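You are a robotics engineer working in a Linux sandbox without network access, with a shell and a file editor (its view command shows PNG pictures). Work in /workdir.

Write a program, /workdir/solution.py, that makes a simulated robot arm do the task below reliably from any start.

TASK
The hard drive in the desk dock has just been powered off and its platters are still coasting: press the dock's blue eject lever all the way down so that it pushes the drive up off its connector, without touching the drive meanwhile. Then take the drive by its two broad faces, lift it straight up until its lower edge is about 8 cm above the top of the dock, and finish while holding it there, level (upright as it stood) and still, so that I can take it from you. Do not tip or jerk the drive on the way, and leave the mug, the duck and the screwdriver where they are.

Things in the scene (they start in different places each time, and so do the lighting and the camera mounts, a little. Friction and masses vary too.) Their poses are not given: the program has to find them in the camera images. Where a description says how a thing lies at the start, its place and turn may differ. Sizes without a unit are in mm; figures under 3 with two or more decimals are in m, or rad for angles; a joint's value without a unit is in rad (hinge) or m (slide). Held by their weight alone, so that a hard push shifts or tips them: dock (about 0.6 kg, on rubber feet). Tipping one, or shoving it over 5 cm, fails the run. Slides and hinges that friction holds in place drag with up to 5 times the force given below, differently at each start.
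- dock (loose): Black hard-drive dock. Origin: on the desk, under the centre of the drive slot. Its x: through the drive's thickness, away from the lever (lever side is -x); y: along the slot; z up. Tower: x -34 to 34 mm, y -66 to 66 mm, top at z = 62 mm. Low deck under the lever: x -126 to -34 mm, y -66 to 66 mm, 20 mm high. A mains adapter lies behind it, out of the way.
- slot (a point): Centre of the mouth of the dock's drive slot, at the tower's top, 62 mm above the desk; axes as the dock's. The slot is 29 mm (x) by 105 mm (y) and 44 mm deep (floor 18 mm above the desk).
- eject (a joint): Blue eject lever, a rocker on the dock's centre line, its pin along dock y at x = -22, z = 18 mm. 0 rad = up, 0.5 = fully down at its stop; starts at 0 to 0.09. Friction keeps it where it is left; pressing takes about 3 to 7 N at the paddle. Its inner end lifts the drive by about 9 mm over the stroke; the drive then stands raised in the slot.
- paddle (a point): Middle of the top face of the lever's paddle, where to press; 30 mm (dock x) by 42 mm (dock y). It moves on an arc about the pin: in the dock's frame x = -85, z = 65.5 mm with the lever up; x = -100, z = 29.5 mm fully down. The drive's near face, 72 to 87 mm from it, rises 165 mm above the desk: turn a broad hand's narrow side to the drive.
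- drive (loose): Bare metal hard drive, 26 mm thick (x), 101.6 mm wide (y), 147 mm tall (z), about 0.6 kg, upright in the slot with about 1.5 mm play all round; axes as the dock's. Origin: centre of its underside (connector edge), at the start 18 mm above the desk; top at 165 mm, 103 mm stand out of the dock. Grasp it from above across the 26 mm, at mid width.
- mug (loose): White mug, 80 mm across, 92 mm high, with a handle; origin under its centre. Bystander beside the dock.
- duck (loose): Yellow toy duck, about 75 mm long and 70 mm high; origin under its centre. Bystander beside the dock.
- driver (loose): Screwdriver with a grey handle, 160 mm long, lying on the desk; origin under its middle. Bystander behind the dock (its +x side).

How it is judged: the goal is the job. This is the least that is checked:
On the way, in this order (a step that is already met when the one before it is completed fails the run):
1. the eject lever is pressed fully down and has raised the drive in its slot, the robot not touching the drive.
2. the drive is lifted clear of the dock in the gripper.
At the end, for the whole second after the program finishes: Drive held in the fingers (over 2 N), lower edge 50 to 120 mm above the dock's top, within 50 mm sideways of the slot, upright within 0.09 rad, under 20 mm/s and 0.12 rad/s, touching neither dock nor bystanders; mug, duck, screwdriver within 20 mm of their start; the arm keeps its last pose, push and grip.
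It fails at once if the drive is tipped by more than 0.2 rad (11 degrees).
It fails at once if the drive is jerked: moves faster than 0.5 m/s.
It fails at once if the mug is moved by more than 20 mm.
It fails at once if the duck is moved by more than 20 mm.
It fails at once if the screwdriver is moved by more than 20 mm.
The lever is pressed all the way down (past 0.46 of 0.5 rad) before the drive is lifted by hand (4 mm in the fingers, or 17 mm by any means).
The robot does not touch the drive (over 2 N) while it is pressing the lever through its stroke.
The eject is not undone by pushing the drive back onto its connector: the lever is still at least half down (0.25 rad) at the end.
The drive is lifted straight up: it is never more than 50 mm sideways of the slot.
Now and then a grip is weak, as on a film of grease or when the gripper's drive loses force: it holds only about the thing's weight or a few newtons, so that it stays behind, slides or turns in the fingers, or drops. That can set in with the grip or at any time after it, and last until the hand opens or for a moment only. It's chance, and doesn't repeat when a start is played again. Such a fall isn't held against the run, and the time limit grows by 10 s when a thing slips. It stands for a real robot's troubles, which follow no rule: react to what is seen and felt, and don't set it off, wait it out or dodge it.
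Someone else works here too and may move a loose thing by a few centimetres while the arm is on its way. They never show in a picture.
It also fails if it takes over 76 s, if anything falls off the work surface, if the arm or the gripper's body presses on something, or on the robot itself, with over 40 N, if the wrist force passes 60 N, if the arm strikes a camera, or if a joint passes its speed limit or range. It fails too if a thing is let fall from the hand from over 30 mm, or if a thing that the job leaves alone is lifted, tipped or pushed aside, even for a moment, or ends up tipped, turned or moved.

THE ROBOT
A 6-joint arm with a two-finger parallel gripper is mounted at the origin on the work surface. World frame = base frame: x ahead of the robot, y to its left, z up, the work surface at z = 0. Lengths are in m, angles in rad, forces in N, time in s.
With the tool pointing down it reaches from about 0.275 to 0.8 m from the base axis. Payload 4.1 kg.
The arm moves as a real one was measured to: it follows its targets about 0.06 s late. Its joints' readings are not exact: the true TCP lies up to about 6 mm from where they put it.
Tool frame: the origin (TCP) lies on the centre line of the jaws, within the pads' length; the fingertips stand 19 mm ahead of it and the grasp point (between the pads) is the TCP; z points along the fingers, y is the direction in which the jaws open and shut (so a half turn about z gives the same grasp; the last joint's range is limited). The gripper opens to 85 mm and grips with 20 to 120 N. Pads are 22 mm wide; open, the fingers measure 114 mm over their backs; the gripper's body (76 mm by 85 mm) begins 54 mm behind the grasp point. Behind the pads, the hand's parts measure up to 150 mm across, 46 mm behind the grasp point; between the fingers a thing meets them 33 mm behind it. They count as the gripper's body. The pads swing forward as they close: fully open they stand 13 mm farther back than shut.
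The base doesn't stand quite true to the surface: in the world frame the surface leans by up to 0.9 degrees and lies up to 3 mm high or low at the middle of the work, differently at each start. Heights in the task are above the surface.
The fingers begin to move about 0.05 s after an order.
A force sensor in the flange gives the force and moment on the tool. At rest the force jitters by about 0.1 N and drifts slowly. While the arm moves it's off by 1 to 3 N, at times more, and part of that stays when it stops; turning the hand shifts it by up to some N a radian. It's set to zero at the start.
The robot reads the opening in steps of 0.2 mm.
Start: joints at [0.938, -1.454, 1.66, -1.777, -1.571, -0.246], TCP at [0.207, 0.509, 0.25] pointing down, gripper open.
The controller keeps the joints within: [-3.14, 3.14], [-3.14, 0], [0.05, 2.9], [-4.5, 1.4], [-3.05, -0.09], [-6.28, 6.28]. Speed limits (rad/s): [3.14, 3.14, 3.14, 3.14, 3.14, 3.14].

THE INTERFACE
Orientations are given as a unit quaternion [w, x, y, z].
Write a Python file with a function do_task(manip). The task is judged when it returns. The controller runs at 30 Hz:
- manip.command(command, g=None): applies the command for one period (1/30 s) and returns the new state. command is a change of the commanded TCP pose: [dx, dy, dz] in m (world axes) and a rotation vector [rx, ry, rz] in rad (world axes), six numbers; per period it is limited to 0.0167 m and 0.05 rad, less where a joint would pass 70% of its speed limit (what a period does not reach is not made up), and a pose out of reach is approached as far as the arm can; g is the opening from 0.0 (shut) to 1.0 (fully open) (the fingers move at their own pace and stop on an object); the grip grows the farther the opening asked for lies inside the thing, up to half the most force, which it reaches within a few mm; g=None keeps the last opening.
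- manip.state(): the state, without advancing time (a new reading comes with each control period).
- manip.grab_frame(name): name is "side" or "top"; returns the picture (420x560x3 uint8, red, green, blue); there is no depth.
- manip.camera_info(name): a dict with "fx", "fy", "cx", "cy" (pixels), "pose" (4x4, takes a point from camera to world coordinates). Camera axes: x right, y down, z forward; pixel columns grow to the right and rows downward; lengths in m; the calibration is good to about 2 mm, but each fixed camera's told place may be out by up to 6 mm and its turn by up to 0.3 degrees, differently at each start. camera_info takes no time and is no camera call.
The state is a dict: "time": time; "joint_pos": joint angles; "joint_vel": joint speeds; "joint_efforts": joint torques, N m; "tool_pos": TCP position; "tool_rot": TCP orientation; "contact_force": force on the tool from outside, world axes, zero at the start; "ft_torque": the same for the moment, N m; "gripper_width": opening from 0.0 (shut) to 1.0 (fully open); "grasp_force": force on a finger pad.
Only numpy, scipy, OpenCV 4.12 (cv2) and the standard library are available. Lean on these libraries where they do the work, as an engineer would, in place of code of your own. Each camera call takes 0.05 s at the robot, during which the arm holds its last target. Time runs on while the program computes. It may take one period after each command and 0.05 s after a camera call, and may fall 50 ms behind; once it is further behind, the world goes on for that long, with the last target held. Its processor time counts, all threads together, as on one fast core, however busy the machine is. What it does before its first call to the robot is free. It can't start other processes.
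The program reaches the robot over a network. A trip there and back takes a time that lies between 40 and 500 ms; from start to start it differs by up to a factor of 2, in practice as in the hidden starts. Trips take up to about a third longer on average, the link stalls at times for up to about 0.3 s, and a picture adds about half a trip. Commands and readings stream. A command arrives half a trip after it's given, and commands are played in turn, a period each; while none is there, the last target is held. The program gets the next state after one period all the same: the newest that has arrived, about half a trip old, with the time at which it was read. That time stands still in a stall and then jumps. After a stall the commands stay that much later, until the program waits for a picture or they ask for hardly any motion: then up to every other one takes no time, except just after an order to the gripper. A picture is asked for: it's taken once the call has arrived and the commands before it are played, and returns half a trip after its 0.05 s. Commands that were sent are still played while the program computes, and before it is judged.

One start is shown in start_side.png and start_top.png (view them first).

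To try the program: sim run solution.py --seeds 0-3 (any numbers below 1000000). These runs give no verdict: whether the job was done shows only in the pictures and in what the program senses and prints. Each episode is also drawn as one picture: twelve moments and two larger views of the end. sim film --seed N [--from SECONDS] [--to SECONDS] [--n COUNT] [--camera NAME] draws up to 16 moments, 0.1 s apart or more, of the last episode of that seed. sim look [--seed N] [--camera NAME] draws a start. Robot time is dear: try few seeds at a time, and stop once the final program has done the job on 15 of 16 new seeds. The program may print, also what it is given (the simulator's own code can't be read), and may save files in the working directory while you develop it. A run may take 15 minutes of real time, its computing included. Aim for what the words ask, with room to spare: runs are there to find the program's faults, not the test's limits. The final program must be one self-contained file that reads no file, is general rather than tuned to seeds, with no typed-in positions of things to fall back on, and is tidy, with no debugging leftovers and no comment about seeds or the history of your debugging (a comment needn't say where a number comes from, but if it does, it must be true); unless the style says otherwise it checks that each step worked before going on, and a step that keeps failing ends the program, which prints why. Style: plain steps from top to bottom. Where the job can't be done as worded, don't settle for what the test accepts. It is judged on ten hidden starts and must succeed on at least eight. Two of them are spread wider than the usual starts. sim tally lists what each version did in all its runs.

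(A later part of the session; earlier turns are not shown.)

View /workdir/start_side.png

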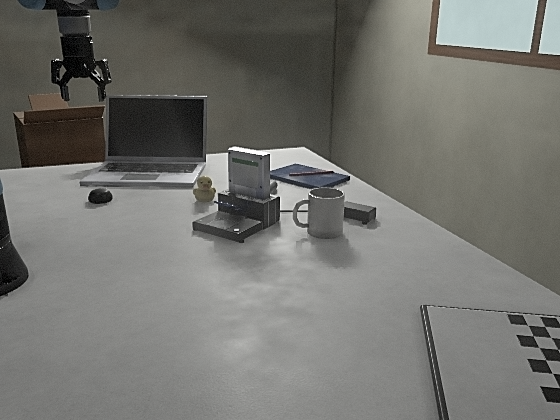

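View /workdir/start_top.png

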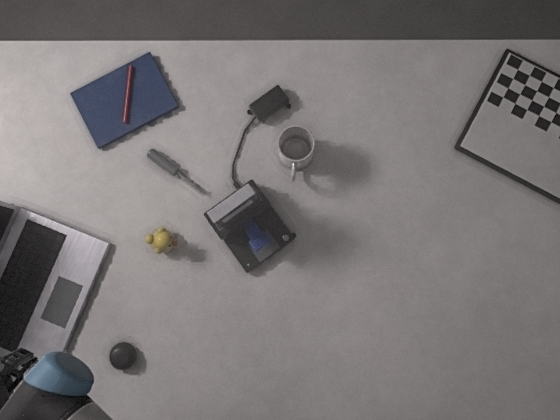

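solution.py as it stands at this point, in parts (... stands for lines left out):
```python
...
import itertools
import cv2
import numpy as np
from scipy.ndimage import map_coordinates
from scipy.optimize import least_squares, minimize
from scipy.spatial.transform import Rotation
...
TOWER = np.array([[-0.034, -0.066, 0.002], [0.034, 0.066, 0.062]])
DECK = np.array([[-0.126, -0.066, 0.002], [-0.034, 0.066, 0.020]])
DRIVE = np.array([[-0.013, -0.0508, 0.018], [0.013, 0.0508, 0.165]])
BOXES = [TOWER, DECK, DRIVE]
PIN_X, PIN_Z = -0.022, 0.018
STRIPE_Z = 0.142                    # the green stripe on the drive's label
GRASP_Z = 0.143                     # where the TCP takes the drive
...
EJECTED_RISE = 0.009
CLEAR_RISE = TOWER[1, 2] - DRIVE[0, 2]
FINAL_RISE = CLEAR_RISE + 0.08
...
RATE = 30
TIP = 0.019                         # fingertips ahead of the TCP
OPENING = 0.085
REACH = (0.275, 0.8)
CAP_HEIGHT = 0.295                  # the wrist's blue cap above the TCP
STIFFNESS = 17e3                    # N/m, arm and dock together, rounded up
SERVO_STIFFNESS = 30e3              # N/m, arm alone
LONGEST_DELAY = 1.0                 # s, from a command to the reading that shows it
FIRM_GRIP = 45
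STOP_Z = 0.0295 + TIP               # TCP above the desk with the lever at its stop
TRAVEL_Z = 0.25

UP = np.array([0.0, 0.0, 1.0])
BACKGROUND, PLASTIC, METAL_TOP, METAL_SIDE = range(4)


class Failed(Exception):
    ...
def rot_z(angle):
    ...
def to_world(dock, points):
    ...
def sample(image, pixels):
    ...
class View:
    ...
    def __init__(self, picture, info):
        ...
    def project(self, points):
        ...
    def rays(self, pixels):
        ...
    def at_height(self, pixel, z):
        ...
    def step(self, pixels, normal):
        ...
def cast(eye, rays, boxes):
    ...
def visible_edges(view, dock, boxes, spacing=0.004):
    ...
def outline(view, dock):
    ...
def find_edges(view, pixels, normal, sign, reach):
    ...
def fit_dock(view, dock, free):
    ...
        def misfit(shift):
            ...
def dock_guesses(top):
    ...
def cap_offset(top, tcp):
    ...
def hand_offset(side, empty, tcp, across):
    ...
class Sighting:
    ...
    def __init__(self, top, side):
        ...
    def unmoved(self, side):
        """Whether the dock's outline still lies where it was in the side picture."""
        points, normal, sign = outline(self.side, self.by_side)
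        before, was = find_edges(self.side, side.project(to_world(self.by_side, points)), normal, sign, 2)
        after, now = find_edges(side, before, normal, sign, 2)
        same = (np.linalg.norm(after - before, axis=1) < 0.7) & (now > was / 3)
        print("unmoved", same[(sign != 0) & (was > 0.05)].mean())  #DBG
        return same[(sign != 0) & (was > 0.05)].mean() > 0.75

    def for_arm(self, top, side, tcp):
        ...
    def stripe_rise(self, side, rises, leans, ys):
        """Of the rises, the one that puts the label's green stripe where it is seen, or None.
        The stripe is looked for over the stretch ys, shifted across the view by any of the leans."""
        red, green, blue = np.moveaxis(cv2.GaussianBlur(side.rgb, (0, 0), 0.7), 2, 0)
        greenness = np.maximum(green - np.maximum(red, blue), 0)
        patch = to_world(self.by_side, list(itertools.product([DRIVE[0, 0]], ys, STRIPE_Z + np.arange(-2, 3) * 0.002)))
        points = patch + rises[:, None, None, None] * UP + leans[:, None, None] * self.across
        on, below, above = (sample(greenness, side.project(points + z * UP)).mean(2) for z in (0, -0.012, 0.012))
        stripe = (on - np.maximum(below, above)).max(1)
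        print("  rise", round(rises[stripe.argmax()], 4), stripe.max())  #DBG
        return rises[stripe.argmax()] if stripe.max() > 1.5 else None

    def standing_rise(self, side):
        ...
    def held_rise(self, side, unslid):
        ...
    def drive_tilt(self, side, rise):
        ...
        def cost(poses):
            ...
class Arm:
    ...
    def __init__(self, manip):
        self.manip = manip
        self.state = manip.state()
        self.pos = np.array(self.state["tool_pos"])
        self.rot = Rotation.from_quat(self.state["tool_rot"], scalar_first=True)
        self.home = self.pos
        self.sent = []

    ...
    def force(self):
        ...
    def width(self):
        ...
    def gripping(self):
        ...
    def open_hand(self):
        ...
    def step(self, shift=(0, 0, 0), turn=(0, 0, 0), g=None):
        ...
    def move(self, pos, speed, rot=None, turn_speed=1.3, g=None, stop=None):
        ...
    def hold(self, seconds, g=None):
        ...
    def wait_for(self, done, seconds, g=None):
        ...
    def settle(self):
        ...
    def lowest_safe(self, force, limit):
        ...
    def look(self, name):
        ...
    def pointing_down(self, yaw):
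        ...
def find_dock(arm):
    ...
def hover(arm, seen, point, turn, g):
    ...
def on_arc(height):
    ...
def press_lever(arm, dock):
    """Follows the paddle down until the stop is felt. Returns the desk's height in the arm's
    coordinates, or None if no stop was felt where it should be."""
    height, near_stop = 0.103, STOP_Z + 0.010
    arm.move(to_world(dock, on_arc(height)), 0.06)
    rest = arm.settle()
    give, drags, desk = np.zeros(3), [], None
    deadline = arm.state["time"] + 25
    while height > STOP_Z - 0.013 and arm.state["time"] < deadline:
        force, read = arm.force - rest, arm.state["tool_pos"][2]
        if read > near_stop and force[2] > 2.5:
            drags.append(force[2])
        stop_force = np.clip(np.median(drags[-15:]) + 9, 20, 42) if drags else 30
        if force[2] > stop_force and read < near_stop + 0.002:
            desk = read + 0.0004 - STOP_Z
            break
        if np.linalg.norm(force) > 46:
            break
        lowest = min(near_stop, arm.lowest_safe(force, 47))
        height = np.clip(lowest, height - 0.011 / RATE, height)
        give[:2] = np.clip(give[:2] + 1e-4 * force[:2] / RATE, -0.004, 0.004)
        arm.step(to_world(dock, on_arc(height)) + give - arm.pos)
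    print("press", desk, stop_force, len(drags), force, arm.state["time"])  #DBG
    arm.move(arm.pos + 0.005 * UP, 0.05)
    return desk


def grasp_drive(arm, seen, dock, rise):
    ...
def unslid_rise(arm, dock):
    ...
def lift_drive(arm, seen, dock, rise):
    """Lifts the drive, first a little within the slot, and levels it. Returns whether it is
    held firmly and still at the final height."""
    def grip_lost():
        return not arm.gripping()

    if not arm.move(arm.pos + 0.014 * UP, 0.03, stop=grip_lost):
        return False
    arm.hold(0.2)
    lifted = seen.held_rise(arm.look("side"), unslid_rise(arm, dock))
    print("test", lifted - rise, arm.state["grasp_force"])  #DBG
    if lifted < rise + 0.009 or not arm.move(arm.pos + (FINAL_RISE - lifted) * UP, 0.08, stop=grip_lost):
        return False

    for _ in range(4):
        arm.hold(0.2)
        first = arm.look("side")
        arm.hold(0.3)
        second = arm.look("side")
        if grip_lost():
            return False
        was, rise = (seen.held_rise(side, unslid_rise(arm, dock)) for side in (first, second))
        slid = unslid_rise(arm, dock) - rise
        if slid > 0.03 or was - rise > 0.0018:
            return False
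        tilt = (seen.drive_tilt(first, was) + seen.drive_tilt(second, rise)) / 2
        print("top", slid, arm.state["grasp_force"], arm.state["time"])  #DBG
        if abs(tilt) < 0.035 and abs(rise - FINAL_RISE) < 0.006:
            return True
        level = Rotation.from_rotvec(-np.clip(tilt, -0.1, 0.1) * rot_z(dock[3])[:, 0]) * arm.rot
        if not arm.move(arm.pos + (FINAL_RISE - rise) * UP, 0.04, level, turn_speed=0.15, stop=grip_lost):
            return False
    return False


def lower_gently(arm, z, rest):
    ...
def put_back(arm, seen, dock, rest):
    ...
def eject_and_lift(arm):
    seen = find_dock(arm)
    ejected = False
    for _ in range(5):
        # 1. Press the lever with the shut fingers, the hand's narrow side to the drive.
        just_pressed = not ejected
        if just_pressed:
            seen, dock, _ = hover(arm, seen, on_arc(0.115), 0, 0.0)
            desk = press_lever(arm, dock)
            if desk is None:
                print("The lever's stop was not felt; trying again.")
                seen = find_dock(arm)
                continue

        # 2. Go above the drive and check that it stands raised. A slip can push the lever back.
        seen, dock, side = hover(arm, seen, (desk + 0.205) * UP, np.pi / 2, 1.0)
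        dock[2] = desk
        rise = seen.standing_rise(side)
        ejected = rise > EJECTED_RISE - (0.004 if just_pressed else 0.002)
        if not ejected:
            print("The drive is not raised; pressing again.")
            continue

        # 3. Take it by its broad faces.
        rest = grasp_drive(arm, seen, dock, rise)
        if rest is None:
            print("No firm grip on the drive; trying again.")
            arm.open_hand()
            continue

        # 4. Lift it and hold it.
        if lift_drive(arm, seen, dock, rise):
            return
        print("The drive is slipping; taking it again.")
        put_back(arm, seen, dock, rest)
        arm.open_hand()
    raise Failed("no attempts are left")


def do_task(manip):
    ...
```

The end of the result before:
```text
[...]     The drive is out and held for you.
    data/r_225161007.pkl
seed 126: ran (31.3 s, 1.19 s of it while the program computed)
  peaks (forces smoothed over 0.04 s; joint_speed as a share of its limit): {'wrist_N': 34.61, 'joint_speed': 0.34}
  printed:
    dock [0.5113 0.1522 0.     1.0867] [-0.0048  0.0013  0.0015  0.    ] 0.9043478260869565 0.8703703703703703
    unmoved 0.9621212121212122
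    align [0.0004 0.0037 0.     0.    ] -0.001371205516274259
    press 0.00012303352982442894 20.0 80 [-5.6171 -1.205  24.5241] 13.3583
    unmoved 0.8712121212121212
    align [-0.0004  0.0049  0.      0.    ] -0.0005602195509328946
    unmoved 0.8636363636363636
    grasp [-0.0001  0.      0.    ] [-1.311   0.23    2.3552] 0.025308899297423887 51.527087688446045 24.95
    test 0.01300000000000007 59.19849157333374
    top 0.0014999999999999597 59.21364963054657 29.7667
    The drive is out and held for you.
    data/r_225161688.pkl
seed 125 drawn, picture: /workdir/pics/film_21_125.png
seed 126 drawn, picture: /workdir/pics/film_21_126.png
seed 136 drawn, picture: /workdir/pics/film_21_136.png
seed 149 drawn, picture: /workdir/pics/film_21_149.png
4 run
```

```bash
cd /workdir; python3 - <<'E'
s=open('solution.py').read()
def rep(a,b):
    global s
    assert s.count(a)==1,a
    s=s.replace(a,b)
rep(".mean() > 0.75",".mean() > 0.68")
rep("    for _ in range(4):\n        arm.hold(0.2)\n        first","    turned = 0.0\n    for _ in range(4):\n        arm.hold(0.2)\n        first")
rep("        level = Rotation.from_rotvec(-np.clip(tilt, -0.1, 0.1) * rot_z","        turned += tilt\n        if abs(turned) > 0.17:\n            return False\n        level = Rotation.from_rotvec(-tilt * rot_z")
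open('solution.py','w').write(s)
E
cat > dev/injA.py <<'E'

_u=Sighting.unmoved; _c=[0]
def _um(self,side):
    _c[0]+=1
    return _u(self,side) and _c[0] not in (1,3)
Sighting.unmoved=_um
_mv=Arm.move; _d=[0]
def _move(self,pos,speed,*a,**k):
    r=_mv(self,pos,speed,*a,**k)
    if speed==0.08 and not _d[0]:
        _d[0]=1; _mv(self,self.pos-0.01*UP,0.04,self.rot*Rotation.from_rotvec([0,.08,0]),turn_speed=.15)
    return r
Arm.move=_move
E
cat > dev/injB.py <<'E'

_mv=Arm.move; _d=[0]
def _move(self,pos,speed,*a,**k):
    if speed==0.08 and not _d[0]:
        _d[0]=1; _mv(self,self.pos+0.018*UP,0.05); self.hold(.5,.36); self.step(g=0.)
        return False
    return _mv(self,pos,speed,*a,**k)
Arm.move=_move
E
cat solution.py dev/injA.py dev/wrap.py > dev/A.py; sim run dev/A.py --seeds 12,14; cat solution.py dev/injB.py dev/wrap.py > dev/B.py; sim run dev/B.py --seeds 15
```

```text
seed 12: ran (47.71 s, 2.17 s of it while the program computed)
  peaks (forces smoothed over 0.04 s; joint_speed as a share of its limit): {'wrist_N': 37.79, 'joint_speed': 0.35}
  printed:
    dock [0.51   0.0664 0.     0.4054] [-0.0073  0.0022 -0.0001  0.    ] 0.9747474747474747 0.7699530516431925
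    unmoved 0.9849624060150376
    The dock has moved; looking again.
    dock [0.5101 0.0664 0.     0.4057] [-0.0072  0.0022 -0.0001  0.    ] 0.9747474747474747 0.7887323943661971
    unmoved 0.9924812030075187
    align [ 0.0011 -0.0015  0.      0.    ] 0.000508586596784065
    press 0.0004458363401840179 23.476040127109137 69 [-5.5952 -0.4586 24.3701] 19.9167
    unmoved 0.9924812030075187
    The dock has moved; looking again.
    dock [0.5095 0.066  0.     0.4047] [-0.0083  0.0025 -0.0006  0.    ] 0.9545454545454546 0.7136150234741784
    unmoved 0.9924812030075187
    align [0.0015 0.0005 0.     0.    ] -0.0026675548922517646
      rise 0.011 6.8028684
    unmoved 1.0
    grasp [-0.0008 -0.     -0.    ] [-0.9324 -0.1334  2.3035] 0.025308899297423887 58.57578992843628 38.5167
      rise 0.024 8.829231
    test 0.013000000000000022 59.16860282421112
      rise 0.11 9.64118
      rise 0.11 9.36419
      tilt [-0.0723  3.7138  9.6309] -0.4078610837459564
      tilt [0.0816 3.7939 9.8937] -0.40793928503990173
    top 0.004999999999999963 59.17861461639404 44.0
      rise 0.1265 9.026695
      rise 0.1265 9.086159
      tilt [ 0.1695  0.8932 -1.0417] -0.4577086865901947
      tilt [ 0.1773  0.9209 -0.8954] -0.45790895819664
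    top 0.0024999999999999745 59.18620526790619 46.2167
    The drive is out and held for you.
    data/r_225362724.pkl
seed 14: ran (50.22 s, 3.06 s of it while the program computed)
  peaks (forces smoothed over 0.04 s; joint_speed as a share of its limit): {'wrist_N': 32.83, 'joint_speed': 0.33}
  printed:
    dock [0.5324 0.0943 0.     0.9881] [ 0.0005 -0.0002 -0.0064  0.    ] 0.9595959595959596 0.8148148148148148
    unmoved 0.9927007299270073
    The dock has moved; looking again.
    dock [0.5324 0.0944 0.     0.9888] [ 0.0006 -0.0002 -0.0064  0.    ] 0.9595959595959596 0.8194444444444444
    unmoved 0.9927007299270073
    align [ 0.0039 -0.0042  0.      0.    ] -0.0015931060083558893
    press 0.00013379670945675576 20.0 80 [-4.6939 -0.4493 20.9883] 22.0833
    unmoved 1.0
    The dock has moved; looking again.
    dock [0.5321 0.094  0.     0.9873] [ 0.0006 -0.0002 -0.0052  0.    ] 0.9595959595959596 0.8148148148148148
    unmoved 1.0
    align [ 0.0034 -0.0031  0.      0.    ] -0.001814905243771686
      rise 0.008 9.689787
    unmoved 1.0
    grasp [0. 0. 0.] [-0.1308  0.2871  1.8176] 0.025308899297423887 58.64683270454407 41.075
      rise 0.0215 8.130632
    test 0.013500000000000126 59.198861718177795
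      rise 0.1125 8.429329
      rise 0.1125 8.699378
      tilt [-1.0949  2.5138  7.0114] -0.4973544478416443
      tilt [-1.1287  2.5981  6.9496] -0.49818581342697144
    top 0.00199999999999996 59.18035805225372 46.6917
      rise 0.1265 8.992639
      rise 0.1265 9.094497
      tilt [-0.9018 -0.0458  0.0513] -0.5099560022354126
      tilt [-0.8815 -0.0924  0.0246] -0.5090291500091553
    top -0.0005000000000000282 59.183417558670044 48.6917
    The drive is out and held for you.
    data/r_225367213.pkl
seed 12 drawn, picture: /workdir/pics/film_23_12.png
seed 14 drawn, picture: /workdir/pics/film_23_14.png
2 run
seed 15: ran (60.35 s, 1.77 s of it while the program computed)
  peaks (forces smoothed over 0.04 s; joint_speed as a share of its limit): {'wrist_N': 41.29, 'joint_speed': 0.37}
  printed:
    dock [0.5435 0.1467 0.     0.2871] [ 0.0011 -0.0003 -0.0051  0.    ] 0.9552238805970149 0.8644859813084113
    unmoved 1.0
    align [-0.0002  0.0009  0.      0.    ] 0.0011048625914778115
    press -0.0015691526673842215 20.0 71 [-10.0133  -0.8584  23.7796] 13.2667
    unmoved 0.9926470588235294
    align [-0.001   0.0008  0.      0.    ] 0.0008301222175276053
      rise 0.009 7.316868
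    unmoved 0.9705882352941176
    grasp [-0.0008  0.     -0.    ] [ 1.1022 -0.2654  0.5437] 0.025308899297423887 58.49646270275116 25.05
      rise 0.0215 6.5886636
    test 0.01249999999999999 58.93152952194214
    The drive is slipping; taking it again.
      rise 0.003 6.7654257
    unmoved 0.9264705882352942
    align [-0.001   0.0006  0.      0.    ] 0.0007826837174661357
      rise 0.002 7.3581214
    The drive is not raised; pressing again.
    unmoved 0.9338235294117647
    align [0.0001 0.0009 0.     0.    ] 0.0005854637404425819
    press -0.001425228763533272 20.0 20 [-8.9312 -0.1365 20.9832] 42.6167
    unmoved 0.9926470588235294
    align [-0.0009  0.0007 -0.      0.    ] 0.000794031708955065
      rise 0.008 7.6589766
    unmoved 0.9705882352941176
    grasp [-0.  0.  0.] [-0.5845  0.3428  1.5696] 0.025308899297423887 58.50597560405731 54.0583
      rise 0.0215 6.9946566
    test 0.01350000000000021 58.92520487308502
      rise 0.125 8.303291
      rise 0.125 8.022952
      tilt [0.0649 0.3849 2.9192] -0.39533427357673645
      tilt [0.2485 0.7177 3.59  ] -0.39387956261634827
    top -0.0005000000000000282 58.92685890197754 58.7833
    The drive is out and held for you.
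    data/r_225423403.pkl
seed 15 drawn, picture: /workdir/pics/film_24_15.png
1 run
```

```bash
cd /workdir; cp solution.py dev/debug_version.py; sed -i '/#DBG/d' solution.py; python3 - <<'E'
s=open('solution.py').read()
def rep(a,b):
    global s
    assert s.count(a)==1,a
    s=s.replace(a,b)
rep("        if slid > 0.03 or was - rise > 0.0018:\n","        if slid > 0.018 or was - rise > 0.0018:\n")
rep("FINAL_RISE) < 0.006:\n            return True","FINAL_RISE) < 0.006:\n            print(f\"Lower edge {1000 * (rise - CLEAR_RISE):.0f} mm above the dock, tilt {tilt:.3f} rad, \"\n                  f\"grip {arm.state['grasp_force']:.0f} N.\")\n            return True")
rep("            print(\"The drive is not raised; pressing again.\")\n            continue\n","            print(\"The drive is not raised; pressing again.\")\n            continue\n        print(f\"The lever is down and the drive stands {1000 * rise:.0f} mm raised.\")\n")
rep("FIRM_GRIP = 45\n","FIRM_GRIP = 45                      # on a pad; a sound grip gives about 60\n")
rep("        self.sent = []\n","        self.sent = []                  # (time of the newest reading, commanded height)\n")
rep("        patch = to_world(self.by_side, list(itertools.product([DRIVE[0, 0]], ys, STRIPE_Z + np.arange(-2, 3) * 0.002)))\n","        zs = STRIPE_Z + np.linspace(-0.004, 0.004, 5)\n        patch = to_world(self.by_side, list(itertools.product([DRIVE[0, 0]], ys, zs)))\n")
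rep("        lowest = min(near_stop,","        # Steadily until near the stop, then only as far ahead of the readings as is safe;\n        # sideways the hand gives way to the paddle.\n        lowest = min(near_stop,")
open('solution.py','w').write(s)
E
sed -n '1,50p;/^# -* moving/,$p' solution.py; awk 'length>120' solution.py; python3 -m pyflakes solution.py
```

```bash
cd /workdir; sim run solution.py --seeds 200-207
```

```text
"""Ejects the hard drive from its dock, lifts it straight out and holds it for the user.

The dock is found by fitting its outline in both cameras. The cameras also look at the hand,
which cancels most of their calibration errors. Lengths are in m, angles in rad, forces in N.
"""
import itertools

import cv2
import numpy as np
from scipy.ndimage import map_coordinates
from scipy.optimize import least_squares, minimize
from scipy.spatial.transform import Rotation

# The dock and the seated drive, in the dock's frame; boxes are (lowest, highest) corners.
TOWER = np.array([[-0.034, -0.066, 0.002], [0.034, 0.066, 0.062]])
DECK = np.array([[-0.126, -0.066, 0.002], [-0.034, 0.066, 0.020]])
DRIVE = np.array([[-0.013, -0.0508, 0.018], [0.013, 0.0508, 0.165]])
BOXES = [TOWER, DECK, DRIVE]
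PIN_X, PIN_Z = -0.022, 0.018
STRIPE_Z = 0.142                    # the green stripe on the drive's label
GRASP_Z = 0.143                     # where the TCP takes the drive

# The drive's "rise" is its height above its seat.
EJECTED_RISE = 0.009
CLEAR_RISE = TOWER[1, 2] - DRIVE[0, 2]
FINAL_RISE = CLEAR_RISE + 0.08

# The robot.
RATE = 30
TIP = 0.019                         # fingertips ahead of the TCP
OPENING = 0.085
REACH = (0.275, 0.8)
CAP_HEIGHT = 0.295                  # the wrist's blue cap above the TCP
STIFFNESS = 17e3                    # N/m, arm and dock together, rounded up
SERVO_STIFFNESS = 30e3              # N/m, arm alone
LONGEST_DELAY = 1.0                 # s, from a command to the reading that shows it
FIRM_GRIP = 45                      # on a pad; a sound grip gives about 60
STOP_Z = 0.0295 + TIP               # TCP above the desk with the lever at its stop
TRAVEL_Z = 0.25

UP = np.array([0.0, 0.0, 1.0])
BACKGROUND, PLASTIC, METAL_TOP, METAL_SIDE = range(4)


class Failed(Exception):
    """A step that cannot be completed."""


# ---------------------------------------------------------------- seeing

# ---------------------------------------------------------------- moving

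class Arm:
    """Keeps the commanded pose and the newest state."""

    def __init__(self, manip):
        self.manip = manip
        self.state = manip.state()
        self.pos = np.array(self.state["tool_pos"])
        self.rot = Rotation.from_quat(self.state["tool_rot"], scalar_first=True)
        self.home = self.pos
        self.sent = []                  # (time of the newest reading, commanded height)

    @property
    def force(self):
        return np.array(self.state["contact_force"])

    @property
    def width(self):
        return self.state["gripper_width"] * OPENING

    def gripping(self):
        """Whether the fingers press firmly on something as thick as the drive."""
        return abs(self.width - 0.026) < 0.004 and self.state["grasp_force"] > FIRM_GRIP

    def open_hand(self):
        if not self.wait_for(lambda: self.width > 0.06, 3, g=1.0):
            raise Failed("the hand does not open")

    def step(self, shift=(0, 0, 0), turn=(0, 0, 0), g=None):
        self.state = self.manip.command(np.r_[shift, turn], g)
        self.pos = self.pos + shift
        self.rot = Rotation.from_rotvec(turn) * self.rot
        self.sent.append((self.state["time"], self.pos[2]))

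    def move(self, pos, speed, rot=None, turn_speed=1.3, g=None, stop=None):
        """A straight, eased move. Returns False if stop() cut it short."""
        shift = pos - self.pos
        turn = np.zeros(3) if rot is None else (rot * self.rot.inv()).as_rotvec()
        seconds = np.pi / 2 * max(np.linalg.norm(shift) / speed, np.linalg.norm(turn) / turn_speed)
        if seconds < 0.001:
            return True
        for part in np.diff(-np.cos(np.linspace(0, np.pi, int(seconds * RATE) + 6))) / 2:
            self.step(part * shift, part * turn, g)
            if stop and stop():
                return False
        return True

    def hold(self, seconds, g=None):
        """Holds still and returns the mean force."""
        forces = []
        for _ in range(round(seconds * RATE)):
            self.step(g=g)
            forces.append(self.force)
        return np.mean(forces, 0)

    def wait_for(self, done, seconds, g=None):
        for _ in range(round(seconds * RATE)):
            self.step(g=g)
            if done():
                return True
        return False

    def settle(self):
        """Waits until the readings show the arm at rest on its target, and returns the force."""
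        self.wait_for(lambda: abs(self.state["tool_pos"][2] - self.pos[2]) < 0.001
                      and np.abs(self.state["joint_vel"]).max() < 0.012, 1.5)
        return self.hold(0.2)

    def lowest_safe(self, force, limit):
        """The lowest target that keeps the force under limit even if the hand has just met
        something rigid: the present reading's target, less what the spare force allows."""
        sagged = self.state["tool_pos"][2] - max(force[2], 0) / SERVO_STIFFNESS
        played = [z for time, z in self.sent[-3 * RATE:] if time < self.state["time"] - LONGEST_DELAY]
        spare = max(limit - np.linalg.norm(force), 0)
        return min([sagged] + played[-1:]) - spare / STIFFNESS

    def look(self, name):
        picture = self.manip.grab_frame(name)
        self.state = self.manip.state()
        return View(picture, self.manip.camera_info(name))

    def pointing_down(self, yaw):
        """Of the two equal hand-down orientations, the one nearer to the present one."""
        both = [Rotation.from_euler("xz", [np.pi, yaw + half]) for half in (0, np.pi)]
        return min(both, key=lambda rot: (rot * self.rot.inv()).magnitude())


# ---------------------------------------------------------------- the steps

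def find_dock(arm):
    """Looks for the dock from where the arm hides nothing."""
    arm.move(np.r_[arm.pos[:2], max(arm.pos[2], TRAVEL_Z)], 0.2)
    arm.move(arm.home, 0.45)
    for tries_left in (2, 1, 0):
        try:
            return Sighting(arm.look("top"), arm.look("side"))
        except Failed:
            if not tries_left:
                raise


def hover(arm, seen, point, turn, g):
    """Brings the hand to a point of the dock's frame, starting over if the dock has been moved.
    Returns the sighting, the dock's pose for the arm and the last side picture."""
    for _ in range(3):
        target = to_world(seen.by_top, point)
        arm.move(np.r_[arm.pos[:2], max(arm.pos[2], TRAVEL_Z)], 0.2)
        arm.move(np.r_[target[:2], TRAVEL_Z], 0.4, arm.pointing_down(seen.by_top[3] + turn), g=g)
        arm.move(target, 0.2)
        arm.hold(0.2, g)
        top, side = arm.look("top"), arm.look("side")
        if seen.unmoved(side):
            return seen, seen.for_arm(top, side, arm.pos), side
        print("The dock has moved; looking again.")
        seen = find_dock(arm)
    raise Failed("the dock keeps moving")


def on_arc(height):
    """The TCP (dock frame) that keeps the fingertips' outer edge on one spot of the paddle."""
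    above_pin = min(height - TIP, 0.0715) - PIN_Z
    return np.array([PIN_X - np.sqrt(0.090 ** 2 - above_pin ** 2) + 0.011, 0, height])


def press_lever(arm, dock):
    """Follows the paddle down until the stop is felt. Returns the desk's height in the arm's
    coordinates, or None if no stop was felt where it should be."""
    height, near_stop = 0.103, STOP_Z + 0.010
    arm.move(to_world(dock, on_arc(height)), 0.06)
    rest = arm.settle()
    give, drags, desk = np.zeros(3), [], None
    deadline = arm.state["time"] + 25
    while height > STOP_Z - 0.013 and arm.state["time"] < deadline:
        force, read = arm.force - rest, arm.state["tool_pos"][2]
        if read > near_stop and force[2] > 2.5:
            drags.append(force[2])
        stop_force = np.clip(np.median(drags[-15:]) + 9, 20, 42) if drags else 30
        if force[2] > stop_force and read < near_stop + 0.002:
            desk = read + 0.0004 - STOP_Z
            break
        if np.linalg.norm(force) > 46:
            break
        # Steadily until near the stop, then only as far ahead of the readings as is safe;
        # sideways the hand gives way to the paddle.
        lowest = min(near_stop, arm.lowest_safe(force, 47))
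        height = np.clip(lowest, height - 0.011 / RATE, height)
        give[:2] = np.clip(give[:2] + 1e-4 * force[:2] / RATE, -0.004, 0.004)
        arm.step(to_world(dock, on_arc(height)) + give - arm.pos)
    arm.move(arm.pos + 0.005 * UP, 0.05)
    return desk


def grasp_drive(arm, seen, dock, rise):
    """Lowers the open hand around the drive and shuts it, giving way so as not to shove the dock.
    Returns the force reading of the empty hand, or None if the drive is not held."""
    target = to_world(dock, (GRASP_Z + rise) * UP)
    arm.move(np.r_[target[:2], arm.pos[2]], 0.05)
    before = arm.force
    if not arm.move(target, 0.06, stop=lambda: arm.force[2] - before[2] > 8):
        return None
    if not seen.unmoved(arm.look("side")):
        return None
    arm.hold(0.3, 0.048 / OPENING)
    rest = arm.settle()
    jaws, width = rot_z(dock[3])[:, 0], 0.048
    for _ in range(7 * RATE):
        force = arm.force - rest
        push = force @ jaws
        if abs(push) > 1.5:
            shift = np.sign(push) * 0.002 * jaws
        else:
            shift, width = np.zeros(3), width - 0.008 / RATE
        if force[2] > 4:
            shift = shift + 0.0007 * UP
        arm.step(shift / RATE, g=width / OPENING)
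        if width < 0.022:
            break
    arm.wait_for(lambda: arm.state["grasp_force"] > FIRM_GRIP, 1.5, g=0.0)
    return rest if arm.gripping() else None


def unslid_rise(arm, dock):
    """The drive's rise if it has not slid in the fingers."""
    return arm.pos[2] - dock[2] - GRASP_Z


def lift_drive(arm, seen, dock, rise):
    """Lifts the drive, first a little within the slot, and levels it. Returns whether it is
    held firmly and still at the final height."""
    def grip_lost():
        return not arm.gripping()

    if not arm.move(arm.pos + 0.014 * UP, 0.03, stop=grip_lost):
        return False
    arm.hold(0.2)
    lifted = seen.held_rise(arm.look("side"), unslid_rise(arm, dock))
    if lifted < rise + 0.009 or not arm.move(arm.pos + (FINAL_RISE - lifted) * UP, 0.08, stop=grip_lost):
        return False

    turned = 0.0
    for _ in range(4):
        arm.hold(0.2)
        first = arm.look("side")
        arm.hold(0.3)
        second = arm.look("side")
        if grip_lost():
            return False
        was, rise = (seen.held_rise(side, unslid_rise(arm, dock)) for side in (first, second))
        slid = unslid_rise(arm, dock) - rise
        if slid > 0.018 or was - rise > 0.0018:
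            return False
        tilt = (seen.drive_tilt(first, was) + seen.drive_tilt(second, rise)) / 2
        if abs(tilt) < 0.035 and abs(rise - FINAL_RISE) < 0.006:
            print(f"Lower edge {1000 * (rise - CLEAR_RISE):.0f} mm above the dock, tilt {tilt:.3f} rad, "
                  f"grip {arm.state['grasp_force']:.0f} N.")
            return True
        turned += tilt
        if abs(turned) > 0.17:
            return False
        level = Rotation.from_rotvec(-tilt * rot_z(dock[3])[:, 0]) * arm.rot
        if not arm.move(arm.pos + (FINAL_RISE - rise) * UP, 0.04, level, turn_speed=0.15, stop=grip_lost):
            return False
    return False


def lower_gently(arm, z, rest):
    """Lowers the drive to a TCP height. Returns False if something takes its weight first."""
    for _ in range(10 * RATE):
        force = arm.force - rest
        if force[2] > 1:
            return False
        if arm.state["tool_pos"][2] < z + 0.001:
            return True
        lowest = max(z, arm.lowest_safe(force, 30))
        arm.step(np.clip(lowest - arm.pos[2], -0.008 / RATE, 0) * UP)
    return False


def put_back(arm, seen, dock, rest):
    """Stands the drive in its slot again, if it is still in the fingers."""
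    side = arm.look("side")
    if arm.width < 0.02:
        return
    rise = seen.held_rise(side, unslid_rise(arm, dock))
    seat = arm.pos[2] - rise
    if rise > CLEAR_RISE - 0.003:
        tilt = seen.drive_tilt(side, rise)
        along = rot_z(dock[3])[:, 1]
        swing = (GRASP_Z - DRIVE[0, 2]) * tilt if abs(tilt) > 0.035 else 0
        over_mouth = np.r_[arm.pos[:2], seat + CLEAR_RISE + 0.003] - swing * along
        for offset in (0, 0.0025, -0.0025, 0.005, -0.005):
            arm.move(over_mouth + offset * along, 0.09)
            if lower_gently(arm, seat + CLEAR_RISE - 0.004, rest) or arm.width < 0.02:
                break
            arm.move(np.r_[arm.pos[:2], over_mouth[2]], 0.03)
        else:
            raise Failed("the drive is slipping and does not go back into its slot")
    if arm.width > 0.02 and rise > EJECTED_RISE + 0.003:
        arm.move(np.r_[arm.pos[:2], seat + EJECTED_RISE + 0.003], 0.03, stop=lambda: arm.force[2] - rest[2] > 8)
        lower_gently(arm, seat + EJECTED_RISE - 0.003, rest)


def eject_and_lift(arm):
    seen = find_dock(arm)
    ejected = False
    for _ in range(5):
        # 1. Press the lever with the shut fingers, the hand's narrow side to the drive.
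        just_pressed = not ejected
        if just_pressed:
            seen, dock, _ = hover(arm, seen, on_arc(0.115), 0, 0.0)
            desk = press_lever(arm, dock)
            if desk is None:
                print("The lever's stop was not felt; trying again.")
                seen = find_dock(arm)
                continue

        # 2. Go above the drive and check that it stands raised. A slip can push the lever back.
        seen, dock, side = hover(arm, seen, (desk + 0.205) * UP, np.pi / 2, 1.0)
        dock[2] = desk
        rise = seen.standing_rise(side)
        ejected = rise > EJECTED_RISE - (0.004 if just_pressed else 0.002)
        if not ejected:
            print("The drive is not raised; pressing again.")
            continue
        print(f"The lever is down and the drive stands {1000 * rise:.0f} mm raised.")

        # 3. Take it by its broad faces.
        rest = grasp_drive(arm, seen, dock, rise)
        if rest is None:
            print("No firm grip on the drive; trying again.")
            arm.open_hand()
            continue

        # 4. Lift it and hold it.
        if lift_drive(arm, seen, dock, rise):
            return
        print("The drive is slipping; taking it again.")
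        put_back(arm, seen, dock, rest)
        arm.open_hand()
    raise Failed("no attempts are left")


def do_task(manip):
    try:
        eject_and_lift(Arm(manip))
        print("The drive is out and held for you.")
    except Failed as reason:
        print(f"Stopped: {reason}.")
```

```text
seed 200: ran (30.57 s, 0.72 s of it while the program computed)
  peaks (forces smoothed over 0.04 s; joint_speed as a share of its limit): {'wrist_N': 31.64, 'joint_speed': 0.36}
  printed:
    The lever is down and the drive stands 7 mm raised.
    Lower edge 79 mm above the dock, tilt -0.009 rad, grip 59 N.
    The drive is out and held for you.
seed 201: ran (31.48 s, 1.45 s of it while the program computed)
  peaks (forces smoothed over 0.04 s; joint_speed as a share of its limit): {'wrist_N': 31.98, 'joint_speed': 0.42}
  printed:
    The lever is down and the drive stands 10 mm raised.
    Lower edge 79 mm above the dock, tilt 0.006 rad, grip 59 N.
    The drive is out and held for you.
seed 202: ran (30.61 s, 1.17 s of it while the program computed)
  peaks (forces smoothed over 0.04 s; joint_speed as a share of its limit): {'wrist_N': 37.56, 'joint_speed': 0.34}
  printed:
    The lever is down and the drive stands 8 mm raised.
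    Lower edge 78 mm above the dock, tilt 0.011 rad, grip 59 N.
    The drive is out and held for you.
seed 203: ran (31.67 s, 1.13 s of it while the program computed)
  peaks (forces smoothed over 0.04 s; joint_speed as a share of its limit): {'wrist_N': 35.27, 'joint_speed': 0.42}
  printed:
    The lever is down and the drive stands 9 mm raised.
    Lower edge 81 mm above the dock, tilt -0.002 rad, grip 59 N.
    The drive is out and held for you.
seed 204: ran (31.48 s, 1.6 s of it while the program computed)
  peaks (forces smoothed over 0.04 s; joint_speed as a share of its limit): {'wrist_N': 33.28, 'joint_speed': 0.36}
  printed:
    The lever is down and the drive stands 8 mm raised.
    Lower edge 79 mm above the dock, tilt 0.018 rad, grip 59 N.
    The drive is out and held for you.
seed 205: ran (32.37 s, 1.26 s of it while the program computed)
  peaks (forces smoothed over 0.04 s; joint_speed as a share of its limit): {'wrist_N': 31.46, 'joint_speed': 0.34}
  printed:
    The lever is down and the drive stands 8 mm raised.
    Lower edge 80 mm above the dock, tilt 0.013 rad, grip 59 N.
    The drive is out and held for you.
seed 206: ran (30.47 s, 1.62 s of it while the program computed)
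  peaks (forces smoothed over 0.04 s; joint_speed as a share of its limit): {'wrist_N': 32.66, 'joint_speed': 0.35}
  printed:
    The lever is down and the drive stands 10 mm raised.
    Lower edge 78 mm above the dock, tilt -0.012 rad, grip 59 N.
    The drive is out and held for you.
seed 207: ran (31.55 s, 1.32 s of it while the program computed)
  peaks (forces smoothed over 0.04 s; joint_speed as a share of its limit): {'wrist_N': 30.59, 'joint_speed': 0.34}
  printed:
    The lever is down and the drive stands 9 mm raised.
    Lower edge 79 mm above the dock, tilt 0.011 rad, grip 59 N.
    The drive is out and held for you.
seed 200 drawn, picture: /workdir/pics/film_32_200.png
seed 201 drawn, picture: /workdir/pics/film_32_201.png
seed 202 drawn, picture: /workdir/pics/film_32_202.png
seed 203 drawn, picture: /workdir/pics/film_32_203.png
seed 204 drawn, picture: /workdir/pics/film_32_204.png
seed 205 drawn, picture: /workdir/pics/film_32_205.png
seed 206 drawn, picture: /workdir/pics/film_32_206.png
seed 207 drawn, picture: /workdir/pics/film_32_207.png
8 run
```

View /workdir/pics/film_32_202.png

```bash
cd /workdir; sim run solution.py --seeds 208-215; sim tally
```

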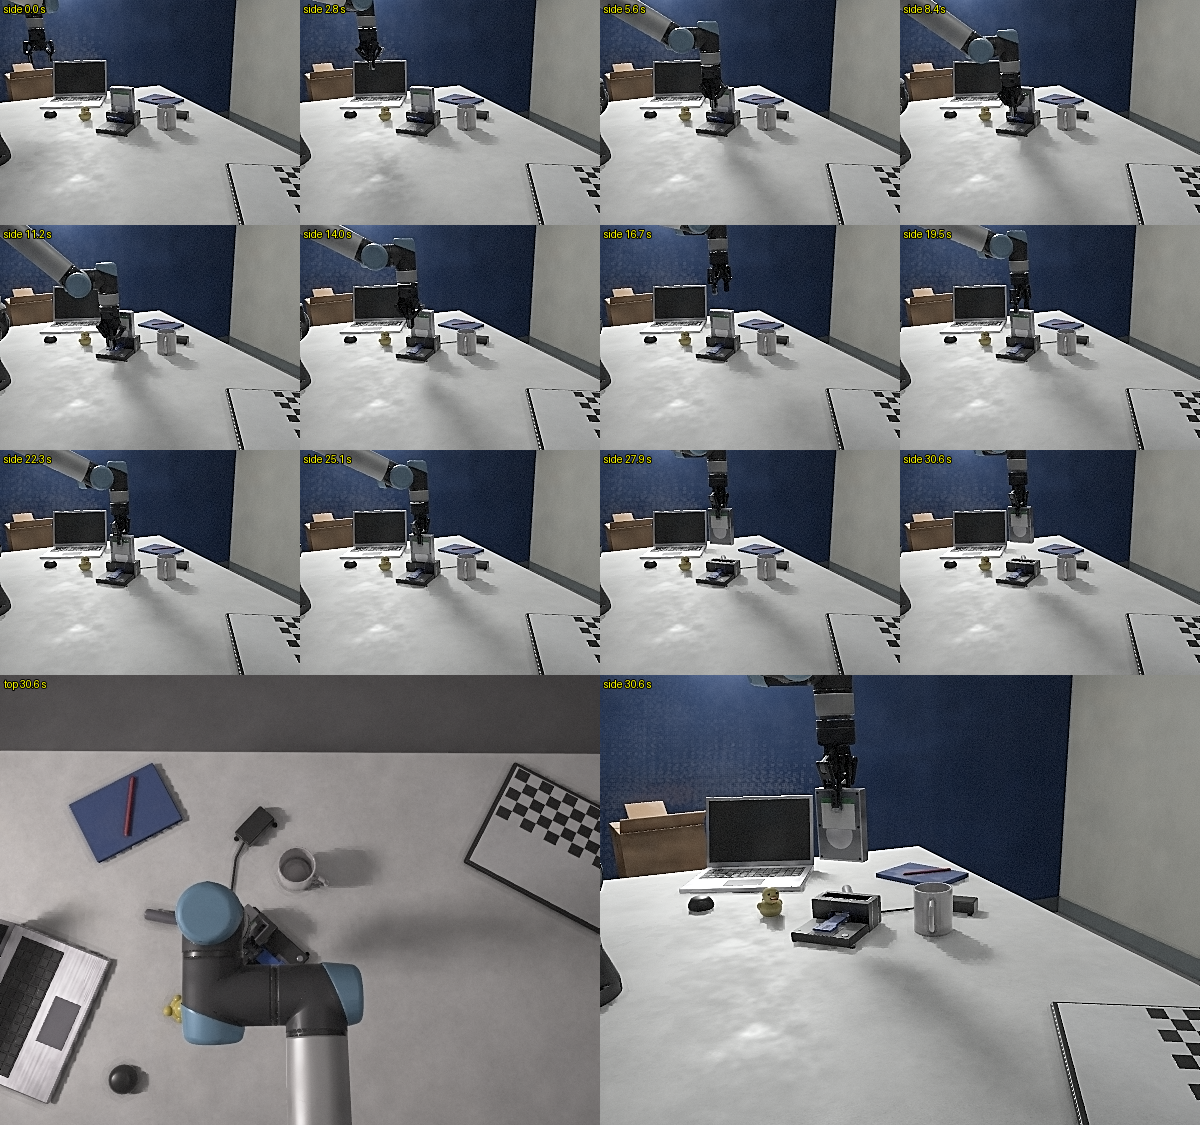

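```text
seed 208: ran (29.07 s, 0.82 s of it while the program computed)
  peaks (forces smoothed over 0.04 s; joint_speed as a share of its limit): {'wrist_N': 34.78, 'joint_speed': 0.34}
  printed:
    The lever is down and the drive stands 9 mm raised.
    Lower edge 79 mm above the dock, tilt 0.012 rad, grip 59 N.
    The drive is out and held for you.
seed 209: ran (30.93 s, 1.19 s of it while the program computed)
  peaks (forces smoothed over 0.04 s; joint_speed as a share of its limit): {'wrist_N': 37.87, 'joint_speed': 0.39}
  printed:
    The lever is down and the drive stands 10 mm raised.
    Lower edge 81 mm above the dock, tilt -0.029 rad, grip 59 N.
    The drive is out and held for you.
seed 210: ran (31.49 s, 1.7 s of it while the program computed)
  peaks (forces smoothed over 0.04 s; joint_speed as a share of its limit): {'wrist_N': 34.63, 'joint_speed': 0.35}
  printed:
    The lever is down and the drive stands 8 mm raised.
    Lower edge 79 mm above the dock, tilt 0.014 rad, grip 59 N.
    The drive is out and held for you.
seed 211: ran (29.5 s, 1.18 s of it while the program computed)
  peaks (forces smoothed over 0.04 s; joint_speed as a share of its limit): {'wrist_N': 39.88, 'joint_speed': 0.34}
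  printed:
    The lever is down and the drive stands 7 mm raised.
    Lower edge 79 mm above the dock, tilt 0.017 rad, grip 59 N.
    The drive is out and held for you.
seed 212: ran (30.52 s, 0.88 s of it while the program computed)
  peaks (forces smoothed over 0.04 s; joint_speed as a share of its limit): {'wrist_N': 31.25, 'joint_speed': 0.43}
  printed:
    The lever is down and the drive stands 8 mm raised.
    Lower edge 81 mm above the dock, tilt -0.005 rad, grip 59 N.
    The drive is out and held for you.
seed 213: ran (30.27 s, 1.01 s of it while the program computed)
  peaks (forces smoothed over 0.04 s; joint_speed as a share of its limit): {'wrist_N': 34.59, 'joint_speed': 0.36}
  printed:
    The lever is down and the drive stands 8 mm raised.
    Lower edge 81 mm above the dock, tilt 0.001 rad, grip 59 N.
    The drive is out and held for you.
seed 214: ran (30.17 s, 1.01 s of it while the program computed)
  peaks (forces smoothed over 0.04 s; joint_speed as a share of its limit): {'wrist_N': 32.97, 'joint_speed': 0.34}
  printed:
    The lever is down and the drive stands 9 mm raised.
    Lower edge 79 mm above the dock, tilt 0.005 rad, grip 59 N.
    The drive is out and held for you.
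seed 215: ran (30.69 s, 0.78 s of it while the program computed)
  peaks (forces smoothed over 0.04 s; joint_speed as a share of its limit): {'wrist_N': 28.38, 'joint_speed': 0.34}
  printed:
    The lever is down and the drive stands 8 mm raised.
    Lower edge 78 mm above the dock, tilt 0.013 rad, grip 59 N.
    The drive is out and held for you.
seed 208 drawn, picture: /workdir/pics/film_40_208.png
seed 209 drawn, picture: /workdir/pics/film_40_209.png
seed 210 drawn, picture: /workdir/pics/film_40_210.png
seed 211 drawn, picture: /workdir/pics/film_40_211.png
seed 212 drawn, picture: /workdir/pics/film_40_212.png
seed 213 drawn, picture: /workdir/pics/film_40_213.png
seed 214 drawn, picture: /workdir/pics/film_40_214.png
seed 215 drawn, picture: /workdir/pics/film_40_215.png
8 run
version 1, dev/grab.py: 2 runs, on seeds 0-1; peak wrist force 0 N, highest fall 0 mm, largest shift of a thing to be left alone 0 mm
version 2, dev/exp1.py: 2 runs, on seeds 1-2; peak wrist force 60 N, highest fall 0 mm, largest shift of a thing to be left alone 0 mm
version 3, dev/logged.py: 3 runs, on seeds 1-3; peak wrist force 35 N, highest fall 0 mm, largest shift of a thing to be left alone 0 mm
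version 4, dev/logged.py: 6 runs, on seeds 4-9; peak wrist force 33 N, highest fall 59 mm, largest shift of a thing to be left alone 0 mm
version 5, dev/logged.py: 2 runs, on seeds 6-7; peak wrist force 32 N, highest fall 0 mm, largest shift of a thing to be left alone 0 mm
version 6, dev/putback.py: 2 runs, on seeds 10-11; peak wrist force 42 N, highest fall 0 mm, largest shift of a thing to be left alone 0 mm
version 7, dev/logged.py: 4 runs, on seeds 125-126,136,149; peak wrist force 35 N, highest fall 0 mm, largest shift of a thing to be left alone 0 mm
version 8, dev/A.py: 2 runs, on seeds 12,14; peak wrist force 38 N, highest fall 0 mm, largest shift of a thing to be left alone 0 mm
version 9, dev/B.py: 1 runs, on seeds 15; peak wrist force 41 N, highest fall 19 mm, largest shift of a thing to be left alone 0 mm
version 10, solution.py as it stands: 16 runs, on seeds 200-215; peak wrist force 40 N, highest fall 0 mm, largest shift of a thing to be left alone 0 mm
```

```bash
cd /workdir; python3 -c "
import cv2,glob,numpy as np
im=[cv2.imread(glob.glob(f'pics/film_*_{s}.png')[0])[720:1010,740:1060] for s in range(200,216)]
cv2.imwrite('pics/z.png',cv2.resize(np.vstack([np.hstack(im[i:i+4]) for i in range(0,16,4)]),None,fx=1.3,fy=1.3))"; grep -n -i "seed\|DBG\|open(" solution.py
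```

View /workdir/pics/z.png

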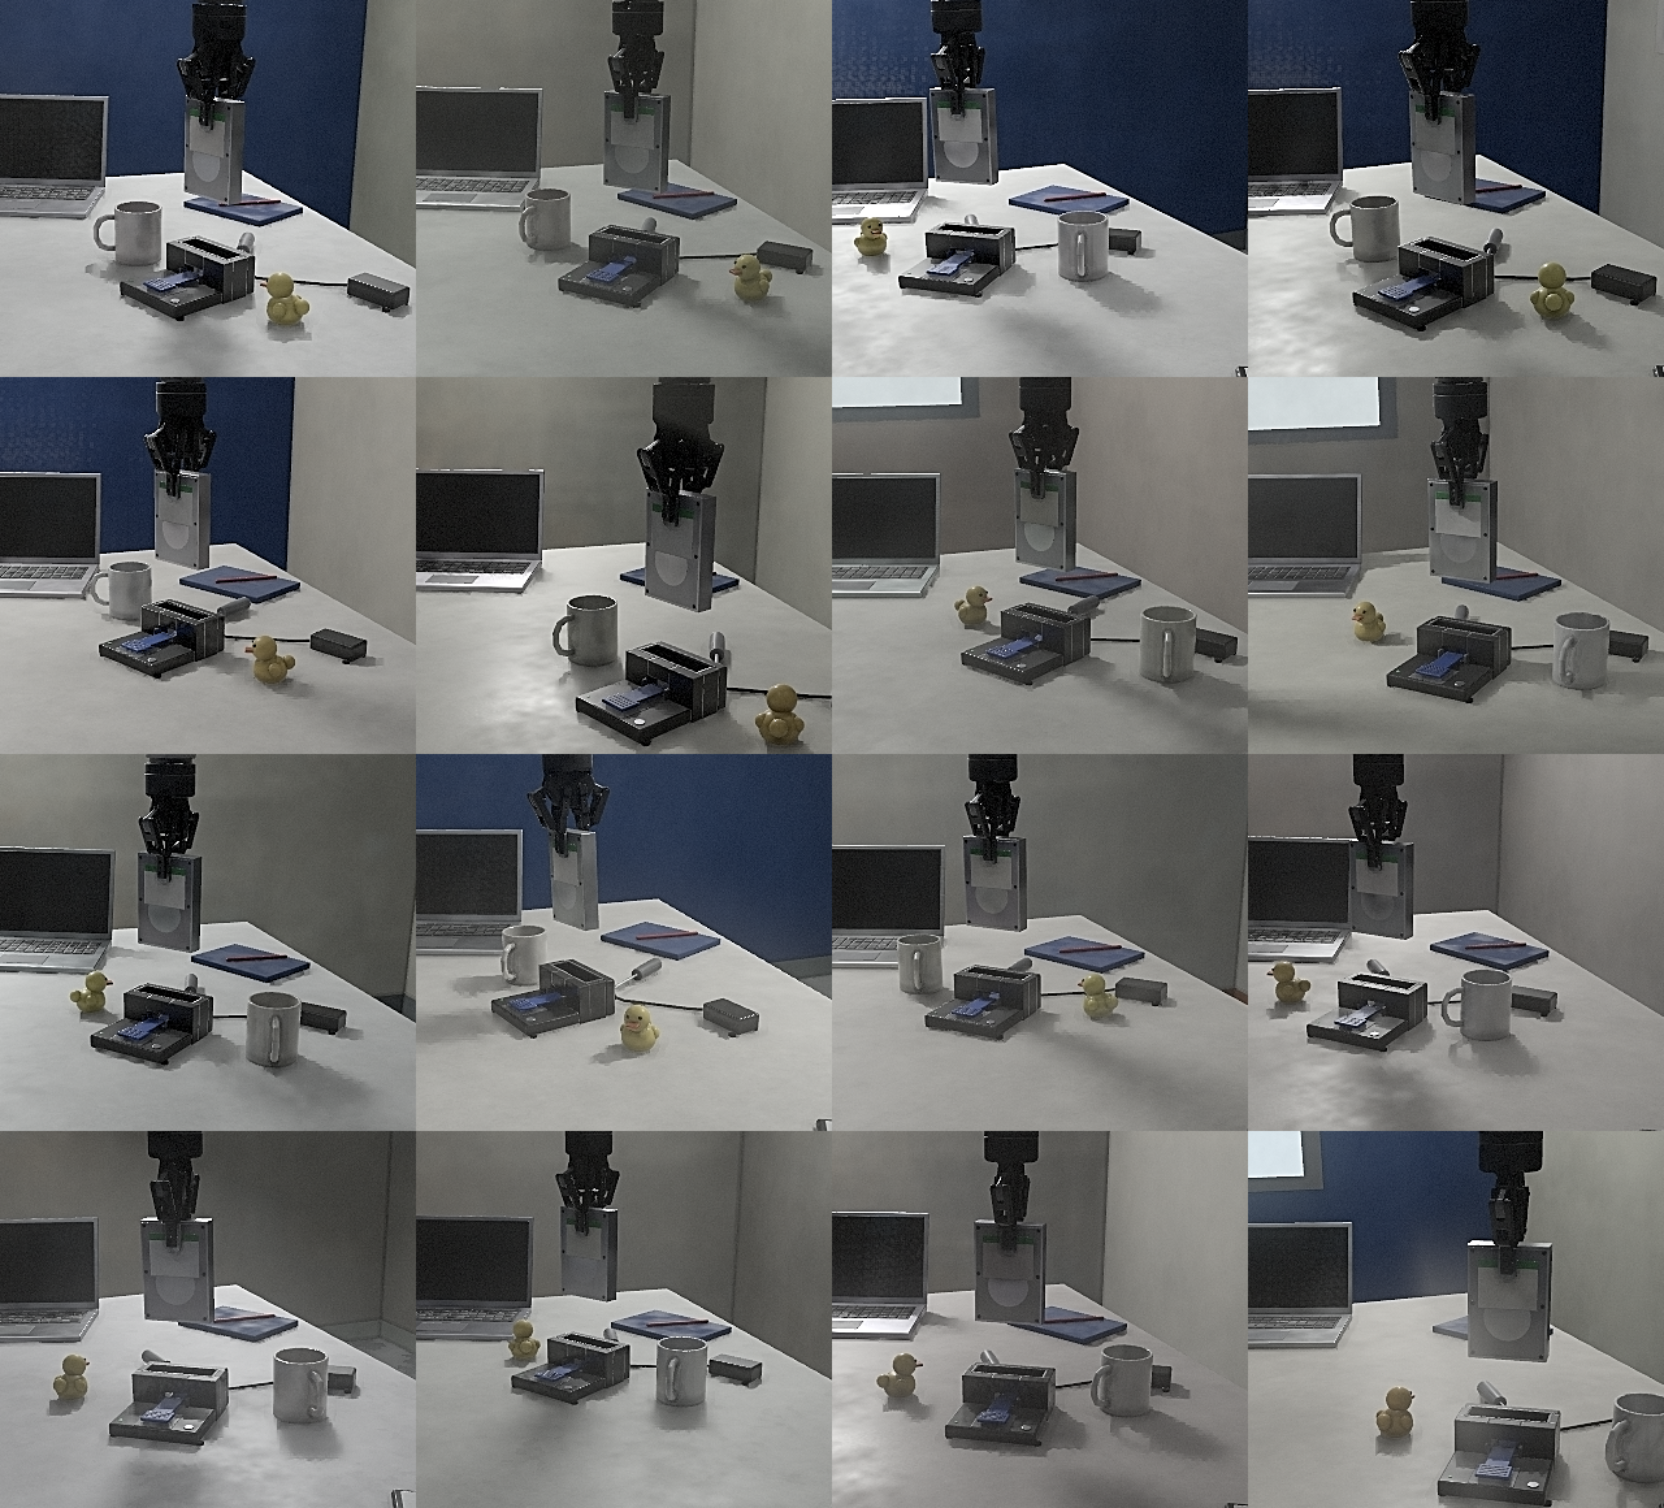

